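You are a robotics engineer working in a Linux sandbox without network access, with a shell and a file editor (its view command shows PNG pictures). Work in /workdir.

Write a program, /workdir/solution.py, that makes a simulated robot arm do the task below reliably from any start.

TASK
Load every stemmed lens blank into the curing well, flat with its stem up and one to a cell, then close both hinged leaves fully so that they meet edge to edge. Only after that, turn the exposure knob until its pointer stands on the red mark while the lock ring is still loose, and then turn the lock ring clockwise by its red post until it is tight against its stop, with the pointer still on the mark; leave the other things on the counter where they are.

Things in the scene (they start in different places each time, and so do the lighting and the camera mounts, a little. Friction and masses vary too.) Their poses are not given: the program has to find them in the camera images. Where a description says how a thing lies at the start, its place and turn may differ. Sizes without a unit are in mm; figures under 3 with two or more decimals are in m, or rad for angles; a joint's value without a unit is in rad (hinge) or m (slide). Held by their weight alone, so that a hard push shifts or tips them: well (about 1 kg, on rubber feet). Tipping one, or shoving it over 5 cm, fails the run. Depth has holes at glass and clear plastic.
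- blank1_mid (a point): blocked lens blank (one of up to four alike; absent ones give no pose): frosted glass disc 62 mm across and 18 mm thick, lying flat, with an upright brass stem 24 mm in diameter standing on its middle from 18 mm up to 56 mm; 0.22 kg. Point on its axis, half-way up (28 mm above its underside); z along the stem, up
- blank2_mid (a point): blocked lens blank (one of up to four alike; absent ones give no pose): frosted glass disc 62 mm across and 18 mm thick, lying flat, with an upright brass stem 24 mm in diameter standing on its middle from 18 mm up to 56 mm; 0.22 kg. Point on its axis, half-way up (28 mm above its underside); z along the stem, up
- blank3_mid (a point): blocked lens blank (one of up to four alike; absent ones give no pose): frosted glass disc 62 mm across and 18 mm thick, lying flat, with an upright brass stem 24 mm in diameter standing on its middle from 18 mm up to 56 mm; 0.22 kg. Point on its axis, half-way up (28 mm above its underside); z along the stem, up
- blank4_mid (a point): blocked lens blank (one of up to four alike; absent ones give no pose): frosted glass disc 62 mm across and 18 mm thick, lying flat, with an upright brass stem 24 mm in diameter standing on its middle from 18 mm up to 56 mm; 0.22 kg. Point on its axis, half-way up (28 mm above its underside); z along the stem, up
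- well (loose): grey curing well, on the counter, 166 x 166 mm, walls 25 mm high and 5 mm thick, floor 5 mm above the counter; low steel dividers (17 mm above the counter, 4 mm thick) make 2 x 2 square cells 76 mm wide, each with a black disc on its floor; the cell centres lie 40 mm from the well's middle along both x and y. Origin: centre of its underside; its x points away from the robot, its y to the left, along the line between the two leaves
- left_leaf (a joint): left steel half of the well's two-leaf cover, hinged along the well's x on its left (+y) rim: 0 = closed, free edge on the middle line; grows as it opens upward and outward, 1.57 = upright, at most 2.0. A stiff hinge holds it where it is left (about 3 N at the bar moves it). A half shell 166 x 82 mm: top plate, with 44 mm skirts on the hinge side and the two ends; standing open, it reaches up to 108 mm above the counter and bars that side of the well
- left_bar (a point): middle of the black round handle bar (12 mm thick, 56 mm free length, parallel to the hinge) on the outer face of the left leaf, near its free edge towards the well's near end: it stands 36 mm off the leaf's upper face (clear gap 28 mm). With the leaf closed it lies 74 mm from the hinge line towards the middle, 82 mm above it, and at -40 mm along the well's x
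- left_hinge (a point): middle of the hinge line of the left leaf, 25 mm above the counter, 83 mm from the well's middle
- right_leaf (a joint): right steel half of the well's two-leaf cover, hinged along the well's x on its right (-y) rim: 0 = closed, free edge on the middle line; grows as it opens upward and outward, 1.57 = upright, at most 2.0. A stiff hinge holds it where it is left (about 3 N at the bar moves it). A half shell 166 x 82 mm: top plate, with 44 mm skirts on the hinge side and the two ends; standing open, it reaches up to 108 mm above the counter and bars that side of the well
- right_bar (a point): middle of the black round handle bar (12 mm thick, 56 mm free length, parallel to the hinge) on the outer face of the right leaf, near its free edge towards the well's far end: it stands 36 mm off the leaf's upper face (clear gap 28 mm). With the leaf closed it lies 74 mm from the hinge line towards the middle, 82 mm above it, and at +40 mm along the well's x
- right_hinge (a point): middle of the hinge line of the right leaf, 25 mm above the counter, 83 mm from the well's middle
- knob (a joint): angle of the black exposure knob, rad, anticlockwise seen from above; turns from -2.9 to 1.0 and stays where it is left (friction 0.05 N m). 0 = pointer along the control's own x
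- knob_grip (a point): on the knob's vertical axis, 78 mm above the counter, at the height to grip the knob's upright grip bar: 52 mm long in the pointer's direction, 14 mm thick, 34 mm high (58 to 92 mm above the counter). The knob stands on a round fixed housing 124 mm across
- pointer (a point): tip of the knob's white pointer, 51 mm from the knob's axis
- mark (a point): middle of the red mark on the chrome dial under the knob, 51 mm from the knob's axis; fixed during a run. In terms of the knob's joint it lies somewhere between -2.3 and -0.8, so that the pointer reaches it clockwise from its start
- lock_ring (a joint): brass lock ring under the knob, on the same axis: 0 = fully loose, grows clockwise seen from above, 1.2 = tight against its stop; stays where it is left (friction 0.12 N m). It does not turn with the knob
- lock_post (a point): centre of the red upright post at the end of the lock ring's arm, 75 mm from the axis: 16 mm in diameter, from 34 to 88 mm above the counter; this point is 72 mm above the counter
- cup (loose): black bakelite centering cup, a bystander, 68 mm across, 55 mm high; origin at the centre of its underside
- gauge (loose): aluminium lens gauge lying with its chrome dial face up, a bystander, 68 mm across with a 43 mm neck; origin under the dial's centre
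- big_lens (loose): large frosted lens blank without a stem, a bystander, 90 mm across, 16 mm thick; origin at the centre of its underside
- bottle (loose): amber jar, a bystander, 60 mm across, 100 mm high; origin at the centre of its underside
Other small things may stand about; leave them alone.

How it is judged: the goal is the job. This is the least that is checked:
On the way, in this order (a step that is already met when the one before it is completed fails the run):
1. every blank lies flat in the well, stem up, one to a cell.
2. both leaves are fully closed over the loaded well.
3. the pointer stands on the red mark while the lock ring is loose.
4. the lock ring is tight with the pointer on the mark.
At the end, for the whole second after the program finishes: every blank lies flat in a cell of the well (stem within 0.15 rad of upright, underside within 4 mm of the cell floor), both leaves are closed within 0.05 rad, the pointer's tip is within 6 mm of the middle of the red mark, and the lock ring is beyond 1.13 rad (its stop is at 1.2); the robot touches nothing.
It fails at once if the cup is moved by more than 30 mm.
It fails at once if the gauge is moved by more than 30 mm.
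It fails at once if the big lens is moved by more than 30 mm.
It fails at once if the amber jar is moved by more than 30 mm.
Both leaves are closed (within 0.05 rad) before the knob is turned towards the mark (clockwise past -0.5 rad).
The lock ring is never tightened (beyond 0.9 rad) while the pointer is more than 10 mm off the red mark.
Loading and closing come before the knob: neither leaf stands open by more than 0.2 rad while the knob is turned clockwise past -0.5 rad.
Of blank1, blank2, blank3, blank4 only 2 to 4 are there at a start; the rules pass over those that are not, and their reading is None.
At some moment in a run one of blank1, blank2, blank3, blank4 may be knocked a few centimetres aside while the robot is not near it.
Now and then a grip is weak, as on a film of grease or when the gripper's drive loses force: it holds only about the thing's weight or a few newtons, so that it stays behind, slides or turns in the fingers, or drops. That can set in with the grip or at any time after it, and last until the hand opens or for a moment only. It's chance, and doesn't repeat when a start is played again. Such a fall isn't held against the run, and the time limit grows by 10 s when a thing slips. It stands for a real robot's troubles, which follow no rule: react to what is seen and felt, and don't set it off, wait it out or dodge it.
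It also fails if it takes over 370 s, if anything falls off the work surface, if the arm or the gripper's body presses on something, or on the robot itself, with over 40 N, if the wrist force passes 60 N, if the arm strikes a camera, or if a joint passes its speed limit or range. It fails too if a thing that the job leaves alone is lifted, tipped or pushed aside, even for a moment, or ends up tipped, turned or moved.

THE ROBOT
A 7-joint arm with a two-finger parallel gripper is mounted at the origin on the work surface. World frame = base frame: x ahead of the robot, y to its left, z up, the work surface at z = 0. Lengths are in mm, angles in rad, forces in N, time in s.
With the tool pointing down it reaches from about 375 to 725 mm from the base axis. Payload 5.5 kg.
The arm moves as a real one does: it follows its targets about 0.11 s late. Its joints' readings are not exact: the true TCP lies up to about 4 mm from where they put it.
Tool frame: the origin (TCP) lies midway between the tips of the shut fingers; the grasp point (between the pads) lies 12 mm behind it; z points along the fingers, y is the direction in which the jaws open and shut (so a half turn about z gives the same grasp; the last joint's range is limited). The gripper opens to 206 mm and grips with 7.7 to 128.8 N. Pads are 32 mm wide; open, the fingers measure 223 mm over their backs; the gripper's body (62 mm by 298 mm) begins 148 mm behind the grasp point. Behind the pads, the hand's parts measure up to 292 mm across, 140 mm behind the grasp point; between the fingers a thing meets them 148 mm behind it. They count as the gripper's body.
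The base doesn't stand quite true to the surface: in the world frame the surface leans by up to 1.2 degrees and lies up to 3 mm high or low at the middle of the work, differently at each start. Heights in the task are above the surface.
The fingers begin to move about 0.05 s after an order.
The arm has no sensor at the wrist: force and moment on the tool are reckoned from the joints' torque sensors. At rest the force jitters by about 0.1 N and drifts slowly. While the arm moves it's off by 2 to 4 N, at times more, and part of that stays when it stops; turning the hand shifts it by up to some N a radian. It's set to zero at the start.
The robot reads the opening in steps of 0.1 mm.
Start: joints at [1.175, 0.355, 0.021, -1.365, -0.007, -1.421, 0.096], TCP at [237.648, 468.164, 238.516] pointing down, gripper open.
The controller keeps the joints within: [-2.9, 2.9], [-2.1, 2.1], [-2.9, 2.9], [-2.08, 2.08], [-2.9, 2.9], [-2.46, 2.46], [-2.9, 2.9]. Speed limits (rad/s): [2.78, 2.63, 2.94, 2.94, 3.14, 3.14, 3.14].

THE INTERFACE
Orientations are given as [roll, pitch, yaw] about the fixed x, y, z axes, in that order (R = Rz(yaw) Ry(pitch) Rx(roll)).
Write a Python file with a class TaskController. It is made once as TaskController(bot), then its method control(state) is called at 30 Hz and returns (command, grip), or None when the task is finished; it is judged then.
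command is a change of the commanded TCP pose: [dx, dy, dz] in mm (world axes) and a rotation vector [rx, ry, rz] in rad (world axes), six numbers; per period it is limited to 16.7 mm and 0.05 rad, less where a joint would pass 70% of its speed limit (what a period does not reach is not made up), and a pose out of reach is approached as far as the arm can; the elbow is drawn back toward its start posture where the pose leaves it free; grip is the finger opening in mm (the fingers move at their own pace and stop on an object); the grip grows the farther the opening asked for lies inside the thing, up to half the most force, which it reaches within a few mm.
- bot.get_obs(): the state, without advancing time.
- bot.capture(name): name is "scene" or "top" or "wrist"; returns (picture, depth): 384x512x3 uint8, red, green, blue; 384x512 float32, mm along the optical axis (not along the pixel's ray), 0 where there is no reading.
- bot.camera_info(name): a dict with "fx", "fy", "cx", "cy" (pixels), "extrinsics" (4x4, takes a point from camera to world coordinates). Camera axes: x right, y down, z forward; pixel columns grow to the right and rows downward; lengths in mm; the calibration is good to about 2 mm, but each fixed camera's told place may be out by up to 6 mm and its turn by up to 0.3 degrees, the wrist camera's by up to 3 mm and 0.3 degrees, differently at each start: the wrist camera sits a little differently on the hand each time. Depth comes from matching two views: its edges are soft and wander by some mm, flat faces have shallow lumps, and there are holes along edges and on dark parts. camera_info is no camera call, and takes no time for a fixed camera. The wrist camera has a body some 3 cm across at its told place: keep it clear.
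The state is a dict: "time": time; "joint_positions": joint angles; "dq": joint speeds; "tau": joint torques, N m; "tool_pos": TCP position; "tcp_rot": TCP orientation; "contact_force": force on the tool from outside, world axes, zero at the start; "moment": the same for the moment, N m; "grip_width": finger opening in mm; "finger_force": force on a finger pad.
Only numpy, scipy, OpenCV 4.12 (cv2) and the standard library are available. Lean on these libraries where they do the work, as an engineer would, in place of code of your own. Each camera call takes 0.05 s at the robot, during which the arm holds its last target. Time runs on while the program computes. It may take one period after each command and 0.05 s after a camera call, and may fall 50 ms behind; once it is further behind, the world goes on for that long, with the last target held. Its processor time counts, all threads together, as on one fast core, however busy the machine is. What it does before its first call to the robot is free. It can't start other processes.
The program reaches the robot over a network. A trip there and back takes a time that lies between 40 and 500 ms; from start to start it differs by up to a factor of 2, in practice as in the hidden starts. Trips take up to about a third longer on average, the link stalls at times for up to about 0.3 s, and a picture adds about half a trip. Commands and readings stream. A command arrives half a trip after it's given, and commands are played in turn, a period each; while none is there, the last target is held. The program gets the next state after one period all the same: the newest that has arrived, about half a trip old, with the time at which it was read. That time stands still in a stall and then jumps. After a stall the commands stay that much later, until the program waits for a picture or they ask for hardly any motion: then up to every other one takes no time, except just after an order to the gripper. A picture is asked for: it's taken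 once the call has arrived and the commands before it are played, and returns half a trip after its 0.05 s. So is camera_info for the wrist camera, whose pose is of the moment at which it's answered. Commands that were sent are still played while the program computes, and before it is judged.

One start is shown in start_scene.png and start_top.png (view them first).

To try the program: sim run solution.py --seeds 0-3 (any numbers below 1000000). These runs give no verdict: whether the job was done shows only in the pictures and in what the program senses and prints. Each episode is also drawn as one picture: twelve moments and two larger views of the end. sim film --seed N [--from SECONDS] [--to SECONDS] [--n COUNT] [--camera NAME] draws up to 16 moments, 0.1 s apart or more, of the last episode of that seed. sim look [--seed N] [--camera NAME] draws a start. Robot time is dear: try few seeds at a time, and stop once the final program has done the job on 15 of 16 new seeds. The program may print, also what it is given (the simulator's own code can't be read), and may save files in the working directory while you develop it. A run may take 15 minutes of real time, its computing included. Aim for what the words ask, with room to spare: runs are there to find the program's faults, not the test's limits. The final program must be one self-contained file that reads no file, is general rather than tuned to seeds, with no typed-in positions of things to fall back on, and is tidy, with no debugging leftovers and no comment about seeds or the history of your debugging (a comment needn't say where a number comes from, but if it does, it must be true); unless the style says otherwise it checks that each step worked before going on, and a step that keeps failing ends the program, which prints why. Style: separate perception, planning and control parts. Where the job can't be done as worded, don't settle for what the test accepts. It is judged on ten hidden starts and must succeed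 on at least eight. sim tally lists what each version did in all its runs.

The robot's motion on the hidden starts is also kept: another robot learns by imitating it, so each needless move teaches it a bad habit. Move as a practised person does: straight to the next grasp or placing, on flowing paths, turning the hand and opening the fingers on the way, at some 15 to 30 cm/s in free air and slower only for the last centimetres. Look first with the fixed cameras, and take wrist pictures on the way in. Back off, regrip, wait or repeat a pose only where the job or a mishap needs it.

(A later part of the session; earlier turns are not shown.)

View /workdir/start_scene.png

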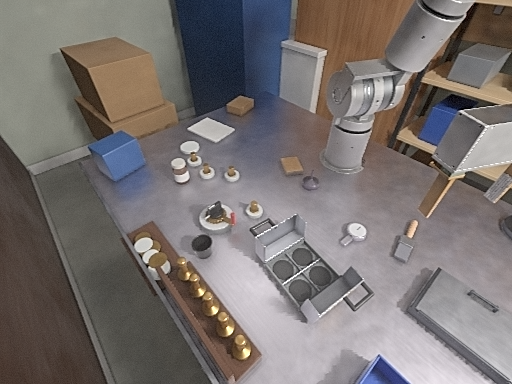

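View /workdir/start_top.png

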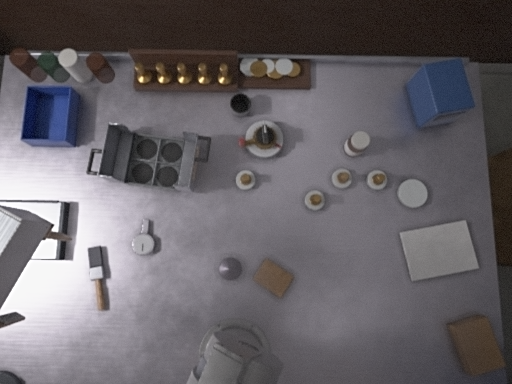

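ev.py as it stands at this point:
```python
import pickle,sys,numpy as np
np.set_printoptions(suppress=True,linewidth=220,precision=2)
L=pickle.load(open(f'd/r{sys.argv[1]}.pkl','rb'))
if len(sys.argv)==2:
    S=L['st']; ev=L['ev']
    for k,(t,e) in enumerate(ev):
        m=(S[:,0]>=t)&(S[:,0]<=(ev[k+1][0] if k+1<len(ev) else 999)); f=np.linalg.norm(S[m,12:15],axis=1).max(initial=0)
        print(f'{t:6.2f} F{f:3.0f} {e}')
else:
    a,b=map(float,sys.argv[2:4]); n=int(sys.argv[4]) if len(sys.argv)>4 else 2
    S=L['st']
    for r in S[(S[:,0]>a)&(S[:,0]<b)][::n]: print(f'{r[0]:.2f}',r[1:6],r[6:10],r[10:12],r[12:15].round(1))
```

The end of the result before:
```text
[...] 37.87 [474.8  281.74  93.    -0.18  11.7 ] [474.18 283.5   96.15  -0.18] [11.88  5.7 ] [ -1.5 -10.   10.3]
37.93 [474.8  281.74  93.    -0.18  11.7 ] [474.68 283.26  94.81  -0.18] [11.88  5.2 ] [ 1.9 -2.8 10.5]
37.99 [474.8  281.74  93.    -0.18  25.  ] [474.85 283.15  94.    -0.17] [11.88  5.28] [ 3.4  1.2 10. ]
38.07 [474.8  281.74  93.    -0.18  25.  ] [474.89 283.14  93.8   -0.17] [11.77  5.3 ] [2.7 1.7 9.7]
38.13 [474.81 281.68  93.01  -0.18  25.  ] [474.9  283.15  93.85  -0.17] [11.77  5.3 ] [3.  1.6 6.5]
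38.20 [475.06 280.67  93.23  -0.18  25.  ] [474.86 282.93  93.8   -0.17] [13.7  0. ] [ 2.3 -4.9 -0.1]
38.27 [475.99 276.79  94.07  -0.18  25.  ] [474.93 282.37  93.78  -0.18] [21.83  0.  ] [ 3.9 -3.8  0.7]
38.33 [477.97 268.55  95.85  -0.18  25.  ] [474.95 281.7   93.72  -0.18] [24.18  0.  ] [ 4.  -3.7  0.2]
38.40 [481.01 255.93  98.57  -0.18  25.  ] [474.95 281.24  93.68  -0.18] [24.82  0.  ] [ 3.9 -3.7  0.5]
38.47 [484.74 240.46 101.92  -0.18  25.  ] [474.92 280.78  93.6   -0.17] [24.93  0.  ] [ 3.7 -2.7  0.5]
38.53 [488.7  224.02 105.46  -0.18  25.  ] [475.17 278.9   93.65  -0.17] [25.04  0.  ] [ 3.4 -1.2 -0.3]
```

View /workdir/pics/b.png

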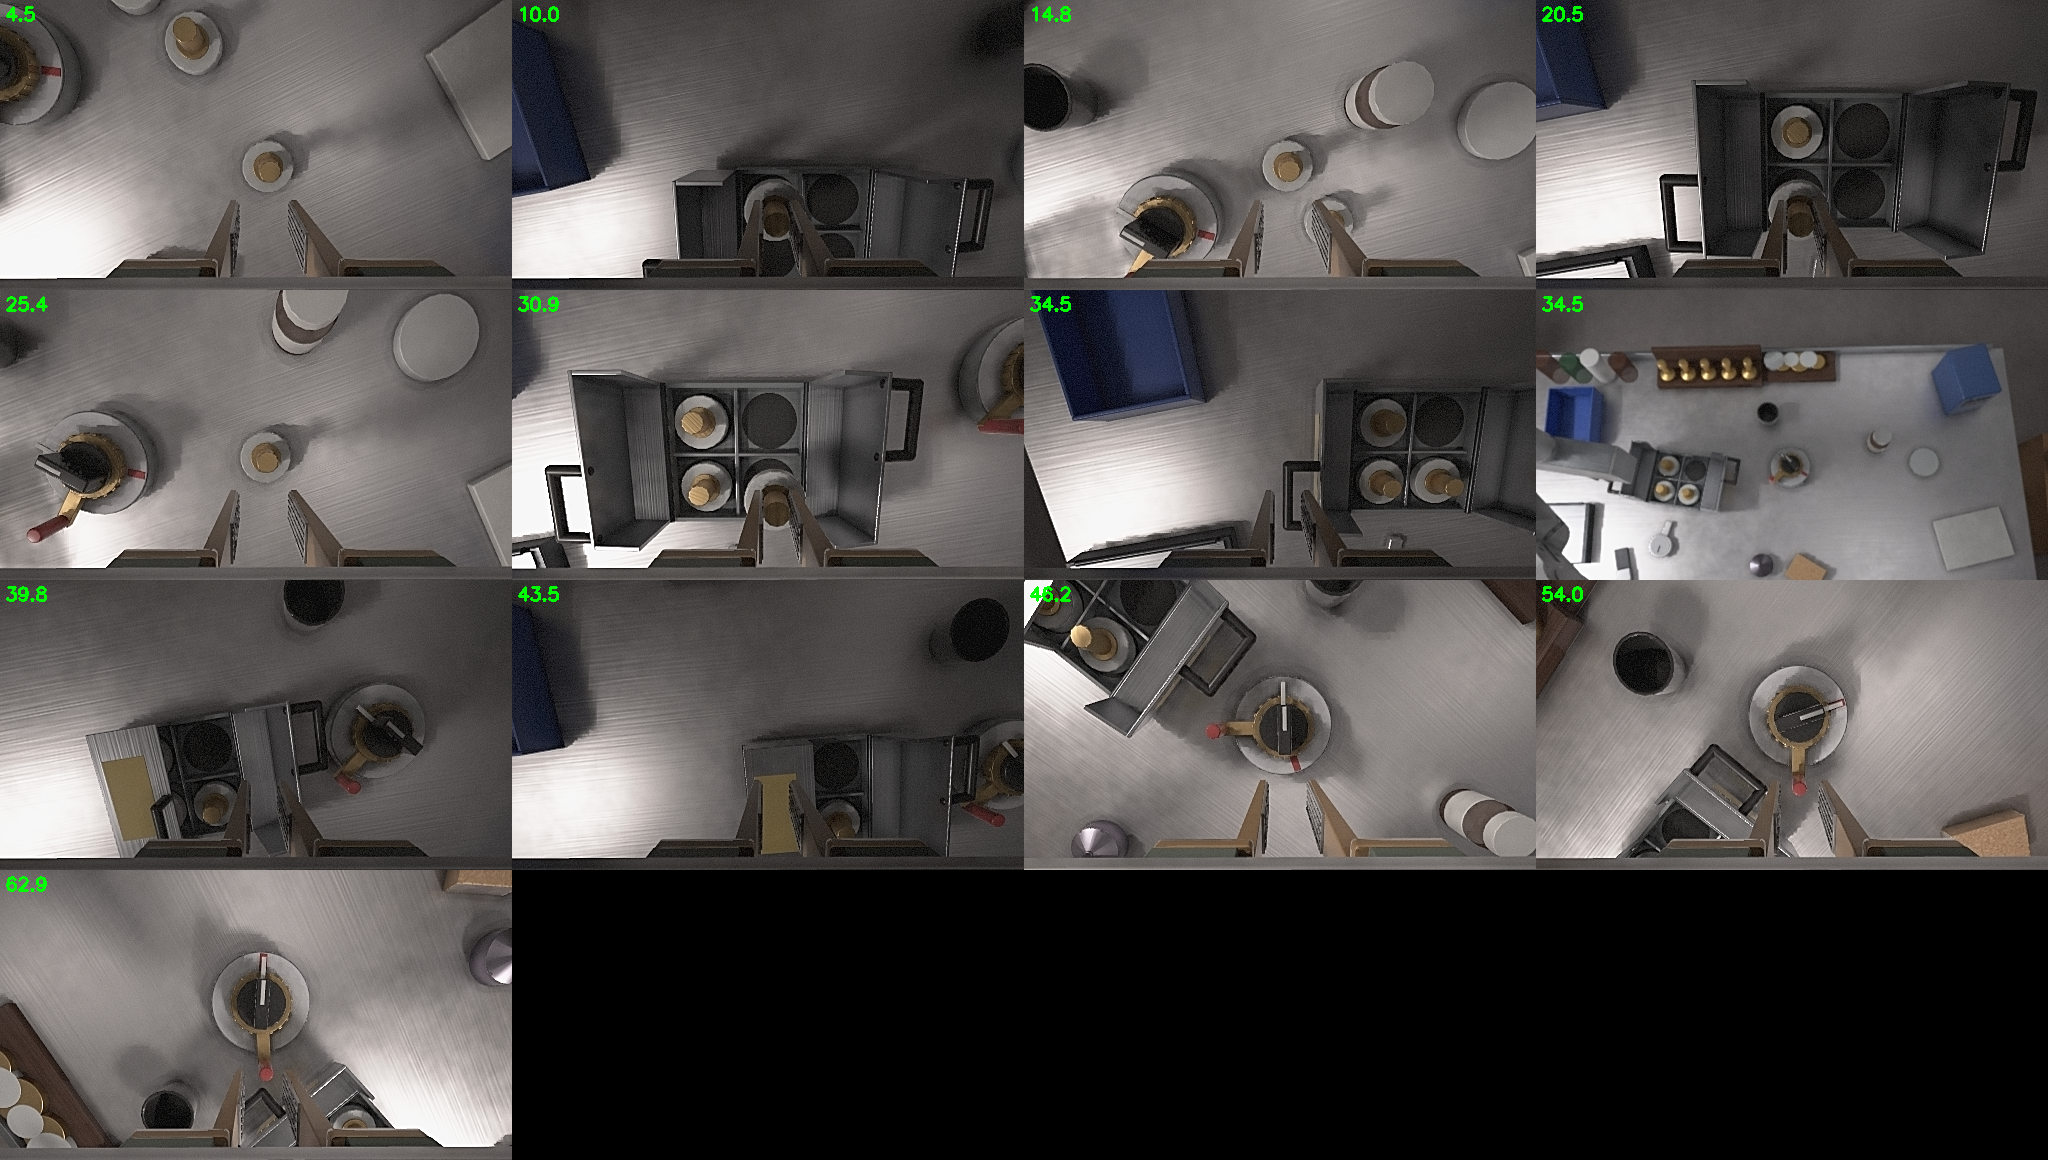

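```bash
cd /workdir; python3 ev.py 0 47.3 52 3; echo; python3 ev.py 0 54.7 62 3; echo; python3 ev.py 0 11.2 12.2 2; python3 ev.py 0 9.3 10.3 1
```

```text
47.33 [546.67 -72.84  70.51   0.71  36.  ] [550.72 -70.59  95.08   0.71] [35.95  0.  ] [ 2.1 -0.1  2.8]
47.43 [546.67 -72.84  69.7    0.71  36.  ] [548.79 -69.9   82.5    0.71] [35.95  0.  ] [ 2.   0.5 -0.1]
47.53 [546.67 -72.84  69.69   0.71  17.  ] [544.89 -71.66  72.79   0.71] [35.95  0.  ] [ 1.5 -0.7 -1.8]
47.63 [546.67 -72.84  69.69   0.71  17.  ] [544.59 -73.56  69.33   0.71] [35.95  0.  ] [ 1.5 -0.5 -1. ]
47.73 [546.67 -72.84  69.69   0.69  17.  ] [545.3  -74.24  69.25   0.71] [34.13  0.  ] [ 0.9 -0.6  0. ]
47.83 [546.67 -72.84  69.69   0.62  17.  ] [545.2  -73.67  69.24   0.71] [20.65  0.  ] [ 1.3 -0.6 -0. ]
47.93 [546.67 -72.84  69.69   0.51  17.  ] [545.04 -73.02  69.31   0.71] [17.33  0.  ] [ 1.7 -0.6 -0.3]
48.03 [546.67 -72.84  69.69   0.39  17.  ] [545.81 -72.87  69.93   0.68] [17.01  0.54] [ 2.6 -2.  -1. ]
48.13 [546.67 -72.84  69.69   0.27  17.  ] [546.8  -73.18  70.29   0.6 ] [17.01  1.73] [ 2.9 -3.7 -3.6]
48.23 [546.67 -72.84  69.69   0.15  17.  ] [547.38 -73.4   70.2    0.5 ] [17.01  1.46] [-2.6 -1.   1.2]
48.33 [546.67 -72.84  69.69   0.03  17.  ] [547.94 -73.31  69.99   0.38] [17.01  1.36] [-1.6 -1.3  0.7]
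48.43 [546.67 -72.84  69.69  -0.09  17.  ] [548.77 -73.17  69.89   0.26] [17.01  1.6 ] [ 0.1 -2.  -0.3]
48.53 [546.67 -72.84  69.69  -0.21  17.  ] [548.86 -73.4   69.91   0.14] [17.01  2.02] [-0.  -4.1 -1.8]
48.62 [546.67 -72.84  69.69  -0.33  17.  ] [548.91 -73.65  69.93   0.03] [17.01  2.27] [ 0.9 -4.8 -2.4]
48.73 [546.67 -72.84  69.69  -0.45  17.  ] [548.98 -73.95  69.97  -0.1 ] [17.01  2.53] [ 1.9 -5.4 -2.1]
48.83 [546.67 -72.84  69.69  -0.57  17.  ] [548.97 -74.23  69.98  -0.22] [17.01  2.65] [ 1.7 -6.9 -1.8]
48.92 [546.67 -72.84  69.69  -0.69  17.  ] [548.94 -74.48  69.99  -0.33] [17.01  2.63] [ 1.8 -8.3 -2.6]
49.03 [546.67 -72.84  69.69  -0.81  17.  ] [548.86 -74.7   70.01  -0.46] [17.01  2.55] [ 1.6 -9.2 -2.2]
49.13 [546.67 -72.84  69.69  -0.93  17.  ] [548.76 -74.73  70.    -0.58] [17.01  2.5 ] [-0.3 -9.9 -1.3]
49.23 [546.67 -72.84  69.69  -1.05  17.  ] [548.7  -74.69  69.99  -0.7 ] [17.01  2.42] [-0.3 -9.4 -1.5]
49.33 [546.67 -72.84  69.69  -1.17  17.  ] [548.67 -74.66  69.98  -0.82] [17.01  2.3 ] [  0.8 -10.5  -1.2]
49.43 [546.67 -72.84  69.69  -1.29  17.  ] [548.7  -74.67  69.99  -0.94] [17.01  2.18] [ -0.2 -11.5  -2.1]
49.53 [546.67 -72.84  69.69  -1.41  17.  ] [548.66 -74.75  69.99  -1.06] [17.01  2.16] [ -0.7 -12.4  -2.1]
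49.63 [546.67 -72.84  69.69  -1.53  17.  ] [548.59 -74.96  70.    -1.18] [17.01  2.29] [ -0.8 -13.9  -3.3]
49.73 [546.67 -72.84  69.69  -1.65  17.  ] [548.48 -75.18  69.99  -1.3 ] [17.01  2.32] [ -2.  -13.8  -1.5]
49.83 [546.67 -72.84  69.69  -1.77  17.  ] [548.32 -75.25  70.01  -1.42] [17.01  2.33] [ -2.9 -14.3  -0.3]
49.93 [546.67 -72.84  69.69  -1.89  17.  ] [548.17 -75.2   70.01  -1.54] [17.01  2.3 ] [ -3.9 -15.3   0.2]
50.03 [546.67 -72.84  69.69  -2.    17.  ] [548.06 -75.05  69.98  -1.66] [17.01  2.2 ] [ -4.4 -12.8   0.6]
50.13 [546.67 -72.84  69.69  -2.09  17.  ] [548.03 -74.84  69.94  -1.78] [17.01  2.03] [ -4.8 -12.7   0.1]
50.23 [546.67 -72.84  69.69  -2.12  17.  ] [548.05 -74.63  69.91  -1.89] [17.01  1.84] [ -6.5 -11.7   0.1]
50.33 [546.67 -72.84  69.69  -2.12  17.  ] [548.09 -74.64  69.89  -2.01] [17.01  1.92] [ -6.7 -11.1   0.7]
50.43 [546.67 -72.84  69.69  -2.12  16.6 ] [548.06 -74.73  69.86  -2.08] [17.01  2.01] [-7.1 -9.3  1. ]
50.53 [546.67 -72.84  69.69  -2.12  16.2 ] [548.26 -74.04  69.64  -2.12] [17.01  0.29] [-3.6 -9.4 -0.5]
50.63 [546.67 -72.84  69.69  -2.12  15.8 ] [548.84 -72.18  68.89  -2.12] [16.91  0.  ] [-2.7 -9.7 -0.7]
50.73 [546.67 -72.84  69.69  -2.12  15.4 ] [548.4  -70.35  68.86  -2.12] [16.48  0.  ] [-2.1 -9.9 -0.8]
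50.73 [546.67 -72.84  69.69  -2.12  15.  ] [548.4  -70.35  68.86  -2.12] [16.48  0.  ] [-2.1 -9.9 -0.8]
50.93 [546.67 -72.84  69.69  -2.12  14.6 ] [546.88 -71.81  69.93  -2.12] [15.84  0.94] [-0.1 -9.2 -2.1]
51.03 [546.67 -72.84  69.69  -2.12  14.2 ] [546.6  -72.67  70.21  -2.12] [15.73  0.  ] [-2.6 -9.2 -0.8]
51.12 [546.67 -72.84  69.69  -2.12  13.8 ] [546.49 -73.95  70.12  -2.13] [15.41  0.  ] [ -2.9 -10.   -1. ]
51.23 [546.67 -72.84  69.69  -2.12  13.67] [546.61 -73.    69.69  -2.12] [14.98  1.55] [ -1.6 -13.1   0. ]
51.33 [546.67 -72.84  69.69  -2.12  36.  ] [546.87 -72.9   69.8   -2.12] [14.66  1.64] [ -0.8 -12.3  -3.5]
51.42 [546.67 -72.84  69.69  -2.12  36.  ] [547.04 -72.94  69.95  -2.12] [14.23  1.9 ] [ -0.1 -11.9  -4.5]
51.53 [546.67 -72.84  70.25  -2.12  36.  ] [547.04 -72.96  69.95  -2.12] [14.02 12.56] [  0.3 -11.8  -3.9]
51.63 [546.67 -72.84  74.15  -2.12  36.  ] [547.02 -72.94  69.95  -2.12] [14.02 13.02] [  0.5 -12.3  -4.6]
51.73 [546.67 -72.84  83.25  -2.12  36.  ] [546.29 -72.37  69.86  -2.12] [29.  0.] [-2.5 -9.7 -1.3]
51.83 [546.43 -72.55  95.05  -2.12  36.  ] [546.34 -72.32  69.82  -2.12] [35.2  0. ] [-2.5 -9.9 -1.3]
51.92 [544.95 -70.8  104.19  -2.08  36.  ] [546.42 -72.46  70.16  -2.12] [35.84  0.  ] [-3.1 -9.9 -2. ]

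54.73 [496.4  -15.42  64.41  -0.87  36.  ] [496.12 -15.33  90.74  -0.87] [35.95  0.  ] [ 2.4 -6.9  0.9]
54.83 [496.4  -15.42  62.85  -0.87  36.  ] [494.41 -15.35  77.55  -0.87] [35.95  0.  ] [ 2.3 -7.3  0. ]
54.93 [496.4  -15.42  62.74  -0.87  18.  ] [494.17 -15.33  67.74  -0.87] [35.95  0.  ] [ 1.6 -6.3 -0.5]
55.03 [496.41 -15.4   62.74  -0.87  18.  ] [494.8  -15.35  63.    -0.87] [35.95  0.  ] [ 1.8 -6.9 -0.9]
55.13 [497.05 -14.91  62.74  -0.88  18.  ] [495.76 -15.36  62.37  -0.87] [35.95  0.  ] [ 2.  -7.   0.1]
55.23 [499.84 -12.9   62.74  -0.93  18.  ] [495.69 -15.43  62.44  -0.87] [23.54  0.  ] [ 1.7 -6.8 -0.4]
55.33 [505.28  -9.35  62.74  -1.02  18.  ] [495.46 -15.39  62.52  -0.87] [18.62  0.  ] [ 2.  -6.8 -0.4]
55.43 [512.17  -5.59  62.74  -1.12  18.  ] [495.75 -14.78  62.57  -0.89] [18.08  0.  ] [ 1.3 -7.2 -1. ]
55.53 [519.52  -2.52  62.74  -1.23  18.  ] [500.09 -12.73  62.66  -0.94] [17.98  1.03] [-1.2 -8.7 -0.1]
55.63 [527.15  -0.24  62.74  -1.33  18.  ] [506.05  -9.26  62.74  -1.03] [17.98  1.05] [-1.7 -9.3 -1. ]
55.73 [534.98   1.2   62.74  -1.44  18.  ] [513.07  -5.62  62.74  -1.13] [17.98  2.99] [ -5.2 -11.1   1.1]
55.83 [542.92   1.81  62.74  -1.55  18.  ] [520.45  -2.65  62.64  -1.24] [17.98  2.99] [ -5.6 -10.3   2.5]
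55.93 [550.88   1.57  62.74  -1.65  18.  ] [528.4   -0.2   62.63  -1.34] [17.98  2.48] [ -5.4 -10.9   0.4]
56.03 [558.47   0.58  62.74  -1.76  18.  ] [536.3    1.5   62.56  -1.45] [17.98  2.33] [-4.5 -9.5  0.2]
56.13 [564.06  -0.54  62.74  -1.83  18.  ] [544.2    2.34  62.45  -1.56] [17.98  2.85] [-6.  -9.7 -0.6]
56.23 [566.51  -1.14  62.74  -1.87  18.  ] [552.13   2.27  62.38  -1.66] [17.98  2.34] [-6.9 -7.9 -1.8]
56.33 [566.9   -1.24  62.74  -1.87  18.  ] [559.3    1.4   62.37  -1.75] [17.98  2.53] [-7.  -7.2  0.2]
56.43 [566.9   -1.24  62.74  -1.87  18.  ] [566.04   0.01  62.35  -1.83] [17.98  2.14] [-5.8 -8.5  0.2]
56.53 [566.9   -1.24  62.74  -1.87  18.  ] [568.64  -0.23  62.34  -1.86] [17.98  2.34] [ -4.  -13.   -0.8]
56.63 [566.9   -1.24  62.74  -1.87  18.  ] [568.19  -0.26  62.29  -1.87] [17.98  1.1 ] [ -1.6 -12.4   2.3]
56.73 [566.9   -1.24  62.74  -1.87  18.  ] [567.99  -0.08  61.71  -1.87] [17.98  1.09] [ -2.8 -11.7   2.3]
56.83 [567.21  -1.34  62.74  -1.88  18.  ] [568.13   0.07  61.63  -1.87] [17.98  1.4 ] [ -3.7 -11.8   0.9]
56.93 [567.52  -1.44  62.74  -1.88  18.  ] [567.66  -0.25  62.01  -1.87] [17.98  0.4 ] [ -2.  -10.5  -0.4]
57.03 [567.83  -1.54  62.74  -1.89  18.  ] [567.28  -0.61  62.55  -1.87] [17.98  0.  ] [-2.  -9.4  0.8]
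57.13 [568.14  -1.64  62.74  -1.89  18.  ] [567.63  -0.92  62.98  -1.88] [17.98  0.  ] [-1.9 -9.4  0.7]
57.23 [568.45  -1.74  62.74  -1.89  18.  ] [568.1   -1.2   63.08  -1.88] [17.98  0.  ] [-1.9 -9.3  0.7]
57.33 [568.75  -1.84  62.74  -1.9   18.  ] [568.32  -1.31  62.99  -1.89] [17.98  0.77] [-3.5 -8.6  2.2]
57.43 [569.06  -1.95  62.74  -1.9   18.  ] [568.45  -1.4   62.88  -1.89] [17.98  0.82] [-3.5 -8.3  2.2]
57.53 [569.37  -2.06  62.74  -1.91  18.  ] [568.75  -1.49  62.88  -1.89] [17.98  0.83] [-3.4 -8.3  2. ]
57.63 [569.67  -2.16  62.74  -1.91  18.  ] [568.85  -1.56  62.91  -1.9 ] [17.98  0.85] [-3.6 -8.2  1. ]
57.73 [569.98  -2.27  62.74  -1.92  18.  ] [569.15  -1.67  62.91  -1.9 ] [17.98  0.88] [-3.5 -7.9  1.5]
57.83 [570.28  -2.38  62.74  -1.92  18.  ] [569.53  -1.79  62.92  -1.91] [17.98  0.89] [-3.5 -7.5  1. ]
57.93 [570.59  -2.49  62.74  -1.92  18.  ] [569.9   -1.9   62.91  -1.91] [17.98  0.91] [-3.3 -7.3  0.6]
58.03 [570.89  -2.61  62.74  -1.93  18.  ] [570.28  -2.02  62.92  -1.92] [17.98  0.92] [-3.4 -6.7  0.6]
58.13 [571.19  -2.72  62.74  -1.93  18.  ] [570.36  -2.23  62.92  -1.92] [17.98  0.84] [-3.6 -7.   0.3]
58.23 [571.5   -2.84  62.74  -1.94  18.  ] [570.54  -2.38  62.9   -1.92] [17.98  0.92] [-3.8 -7.1  0.9]
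58.33 [571.8   -2.95  62.74  -1.94  18.  ] [570.83  -2.53  62.89  -1.93] [17.98  0.91] [-4. -7.  1.]
58.43 [572.1   -3.07  62.74  -1.95  18.  ] [571.07  -2.66  62.85  -1.93] [17.98  0.9 ] [-3.7 -7.1  1.2]
58.53 [572.4   -3.19  62.74  -1.95  18.  ] [571.28  -2.82  62.81  -1.94] [17.98  0.9 ] [-3.7 -6.9  1.4]
58.63 [572.7   -3.31  62.74  -1.95  18.  ] [571.47  -2.97  62.75  -1.94] [17.98  0.89] [-3.9 -7.   1.3]
58.73 [573.    -3.43  62.74  -1.96  18.  ] [571.63  -3.1   62.68  -1.95] [17.98  0.88] [-3.9 -6.9  1.4]
58.83 [573.3   -3.56  62.74  -1.96  18.  ] [571.79  -3.24  62.61  -1.95] [17.98  0.88] [-3.8 -6.6  1.2]
58.93 [573.6   -3.68  62.74  -1.97  18.  ] [571.92  -3.38  62.53  -1.96] [17.98  0.87] [-4.2 -6.5  1.1]
59.03 [573.9   -3.81  62.74  -1.97  18.  ] [572.05  -3.5   62.44  -1.96] [17.98  0.87] [-4.  -6.8  1.4]
59.13 [574.2   -3.94  62.74  -1.98  18.  ] [572.14  -3.63  62.34  -1.96] [17.98  0.87] [-4.1 -6.9  1.4]
59.23 [574.5   -4.06  62.74  -1.98  18.  ] [572.23  -3.75  62.22  -1.97] [17.98  0.87] [-4.2 -7.   1.3]
59.33 [574.8   -4.19  62.74  -1.98  18.  ] [572.72  -3.91  62.32  -1.97] [17.98  0.81] [-4.3 -7.7 -2.3]
59.43 [575.09  -4.33  62.74  -1.99  18.  ] [573.52  -4.1   62.59  -1.98] [17.98  0.78] [-4.1 -8.3 -2.1]
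59.53 [575.39  -4.46  62.74  -1.99  18.  ] [574.23  -4.23  62.79  -1.98] [17.98  0.76] [-4.3 -8.5 -2.1]
59.63 [575.68  -4.59  62.74  -2.    18.  ] [574.71  -4.33  62.89  -1.99] [17.98  0.75] [-4.3 -8.6 -1.6]
59.73 [575.98  -4.73  62.74  -2.    18.  ] [575.09  -4.41  62.94  -1.99] [17.98  0.74] [-4.2 -8.6 -1.9]
59.83 [576.27  -4.86  62.74  -2.01  18.  ] [575.46  -4.49  63.    -1.99] [17.98  0.74] [-4.3 -8.9 -1.7]
59.93 [576.57  -5.    62.74  -2.01  18.  ] [575.83  -4.58  63.07  -2.  ] [17.98  0.74] [-4.1 -9.  -1.7]
60.03 [576.86  -5.14  62.74  -2.02  18.  ] [576.18  -4.67  63.13  -2.  ] [17.98  0.74] [-3.9 -9.2 -2. ]
60.13 [577.15  -5.28  62.74  -2.02  18.  ] [576.51  -4.77  63.19  -2.01] [17.98  0.75] [-3.8 -8.9 -2.5]
60.23 [577.44  -5.42  62.74  -2.02  18.  ] [576.85  -4.86  63.26  -2.01] [17.98  0.76] [-4.3 -8.7 -2.3]
60.33 [577.73  -5.56  62.74  -2.03  18.  ] [577.2   -4.97  63.34  -2.02] [17.98  0.77] [-4.2 -8.6 -2.4]
60.43 [578.03  -5.71  62.74  -2.03  18.  ] [577.53  -5.1   63.43  -2.02] [17.98  0.78] [-4.3 -8.4 -2.8]
60.53 [578.32  -5.85  62.74  -2.04  18.  ] [577.88  -5.22  63.52  -2.02] [17.98  0.79] [-4.  -8.7 -3. ]
60.63 [578.6   -6.    62.74  -2.04  18.  ] [578.22  -5.37  63.63  -2.03] [17.98  0.79] [-4.1 -8.6 -2.7]
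60.73 [578.89  -6.15  62.74  -2.05  18.  ] [578.56  -5.51  63.73  -2.03] [17.98  1.04] [-4.2 -8.9 -2.9]
60.83 [579.18  -6.29  62.74  -2.05  18.  ] [578.57  -5.57  63.75  -2.04] [18.08  1.57] [-5.4 -8.5 -4.3]
60.93 [579.47  -6.44  62.74  -2.05  18.  ] [578.6   -5.63  63.76  -2.04] [18.08  2.25] [-6.6 -8.  -4.7]
61.03 [579.76  -6.6   62.74  -2.06  18.  ] [578.64  -5.68  63.8   -2.05] [18.08  3.02] [-7.8 -7.6 -6.2]
61.13 [580.04  -6.75  62.74  -2.06  18.  ] [578.64  -5.73  63.82  -2.05] [18.08  3.42] [-8.6 -7.6 -7.4]
61.23 [580.14  -6.8   62.74  -2.06  36.  ] [578.64  -5.79  63.84  -2.05] [18.08  3.86] [-9.4 -7.3 -8.6]
61.33 [580.14  -6.8   62.74  -2.06  36.  ] [578.65  -5.83  63.86  -2.06] [18.08  4.28] [-10.2  -6.8  -9.4]
61.43 [580.14  -6.8   63.31  -2.06  36.  ] [579.02  -6.01  64.04  -2.06] [19.9  0. ] [-0.8 -9.5  0.5]
61.53 [580.14  -6.8   67.2   -2.06  36.  ] [580.52  -7.07  64.73  -2.06] [33.28  0.  ] [-2.8 -9.7 -0.9]
61.63 [580.14  -6.8   76.31  -2.06  36.  ] [580.98  -7.    64.77  -2.06] [35.63  0.  ] [-3.  -9.3 -1.4]
61.71 [580.14  -6.8   88.74  -2.06  36.  ] [581.12  -6.87  64.68  -2.06] [35.95  0.  ] [-3.2 -9.5 -1.6]
61.83 [580.14  -6.8  101.72  -2.06  36.  ] [579.24  -6.88  65.55  -2.06] [35.95  0.  ] [-2.  -9.2 -3.6]
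61.93 [580.14  -6.8  113.69  -2.06  36.  ] [578.01  -6.87  72.1   -2.06] [35.95  0.  ] [-1.5 -9.  -3.2]

11.21 [557.66 302.27  34.38  -0.18  23.2 ] [558.41 302.68  40.8   -0.18] [23.54 16.71] [ 3.  -4.2 -2.5]
11.28 [557.66 302.27  34.35  -0.18  23.2 ] [558.42 302.51  38.47  -0.18] [23.54 16.71] [ 2.3 -4.5 -2.7]
11.34 [557.66 302.27  34.35  -0.18  23.2 ] [558.1  302.14  36.41  -0.18] [23.54 16.71] [ 2.3 -4.2 -3.1]
11.41 [557.66 302.27  34.35  -0.18  40.  ] [557.76 301.88  35.03  -0.18] [23.54 16.71] [ 2.5 -4.3 -3. ]
11.47 [557.66 302.27  34.35  -0.18  40.  ] [557.71 301.86  34.5   -0.18] [23.54 16.71] [ 2.6 -4.2 -3.1]
11.54 [557.66 302.27  34.35  -0.18  40.  ] [557.83 301.95  34.48  -0.18] [23.54 16.71] [ 2.7 -4.1 -2.7]
11.61 [557.66 302.27  34.53  -0.18  40.  ] [557.87 301.96  34.48  -0.18] [23.54 16.71] [ 2.8 -4.3 -2.6]
11.68 [557.66 302.27  35.68  -0.18  40.  ] [557.8  302.12  34.48  -0.18] [30.6  0. ] [ 2.5 -4.3 -0.8]
11.74 [557.66 302.27  38.82  -0.18  40.  ] [557.73 302.27  34.49  -0.18] [37.66  0.  ] [ 2.9 -4.2 -0.5]
11.81 [557.66 302.27  44.62  -0.18  40.  ] [557.69 302.34  34.49  -0.18] [39.48  0.  ] [ 3.  -4.3 -0.7]
11.88 [557.65 301.96  53.23  -0.18  40.  ] [557.68 302.35  34.48  -0.18] [39.91  0.  ] [ 3.  -4.3 -0.7]
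11.94 [557.56 299.88  63.4   -0.18  40.  ] [557.69 302.35  34.49  -0.18] [40.02  0.  ] [ 3.  -4.2 -0.6]
12.01 [557.33 294.06  73.02  -0.18  46.  ] [557.27 302.07  34.59  -0.18] [40.02  0.  ] [ 3.9 -3.8 -2.3]
12.07 [556.91 283.54  80.59  -0.18  46.  ] [554.89 300.36  37.11  -0.18] [40.02  0.  ] [ 3.5 -4.  -4.2]
12.13 [556.32 269.04  85.72  -0.18  46.  ] [553.73 299.34  43.2   -0.18] [40.02  0.  ] [ 2.9 -4.4 -4.3]
9.33 [565.03 297.89 100.32  -0.18  23.2 ] [542.32 253.69 117.31  -0.21] [23.54 16.71] [ 3.6 -4.6 -2.1]
9.37 [565.49 298.6  100.11  -0.18  23.2 ] [546.73 260.75 115.26  -0.2 ] [23.54 16.71] [ 4.2 -4.1 -2.9]
9.40 [565.67 298.88 100.02  -0.18  23.2 ] [551.1  267.69 113.26  -0.2 ] [23.54 16.7 ] [ 3.  -4.7 -3. ]
9.43 [565.72 298.95 100.    -0.18  23.2 ] [555.3  274.33 111.37  -0.2 ] [23.54 16.7 ] [ 2.5 -4.2 -2.8]
9.45 [565.72 298.96 100.    -0.18  23.2 ] [557.31 277.48 110.47  -0.19] [23.54 16.7 ] [ 3.2 -4.  -2.7]
9.45 [565.72 298.96 100.    -0.18  23.2 ] [557.31 277.48 110.47  -0.19] [23.54 16.7 ] [ 3.2 -4.  -2.7]
9.53 [565.72 298.96 100.    -0.18  23.2 ] [565.5  290.49 106.64  -0.19] [23.54 16.7 ] [ 5.3 -3.4 -3.1]
9.57 [565.72 298.96 100.    -0.18  23.2 ] [567.66 293.97 105.53  -0.19] [23.54 16.7 ] [ 4.5 -3.2 -2.8]
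9.60 [565.72 298.96 100.    -0.18  23.2 ] [568.93 296.28 104.6   -0.18] [23.54 16.7 ] [ 4.4 -3.5 -2.2]
9.63 [565.72 298.96 100.    -0.18  23.2 ] [569.35 297.49 103.82  -0.18] [23.54 16.71] [ 4.2 -3.6 -2.4]
9.66 [565.72 298.96 100.    -0.18  23.2 ] [569.2  297.74 103.32  -0.18] [23.54 16.71] [ 3.9 -4.5 -2. ]
9.70 [565.71 298.96  99.97  -0.18  23.2 ] [567.25 298.16 102.67  -0.18] [23.54 16.72] [ 3.6 -6.4 -1.5]
10.14 [565.68 298.98  99.83  -0.18  23.2 ] [566.32 298.92 101.31  -0.18] [23.54 16.71] [ 3.9 -5.2 -1.4]
10.18 [565.58 299.02  99.46  -0.18  23.2 ] [566.17 298.98 101.02  -0.18] [23.54 16.71] [ 4.1 -5.4 -1.5]
10.20 [565.38 299.1   98.72  -0.18  23.2 ] [566.08 299.   100.83  -0.18] [23.54 16.71] [ 3.9 -5.4 -1.6]
10.24 [565.06 299.23  97.5   -0.18  23.2 ] [565.97 298.99 100.59  -0.18] [23.54 16.71] [ 4.  -5.4 -1.5]
10.28 [564.59 299.42  95.71  -0.18  23.2 ] [565.91 298.99 100.46  -0.18] [23.54 16.71] [ 4.1 -5.7 -1.5]
```

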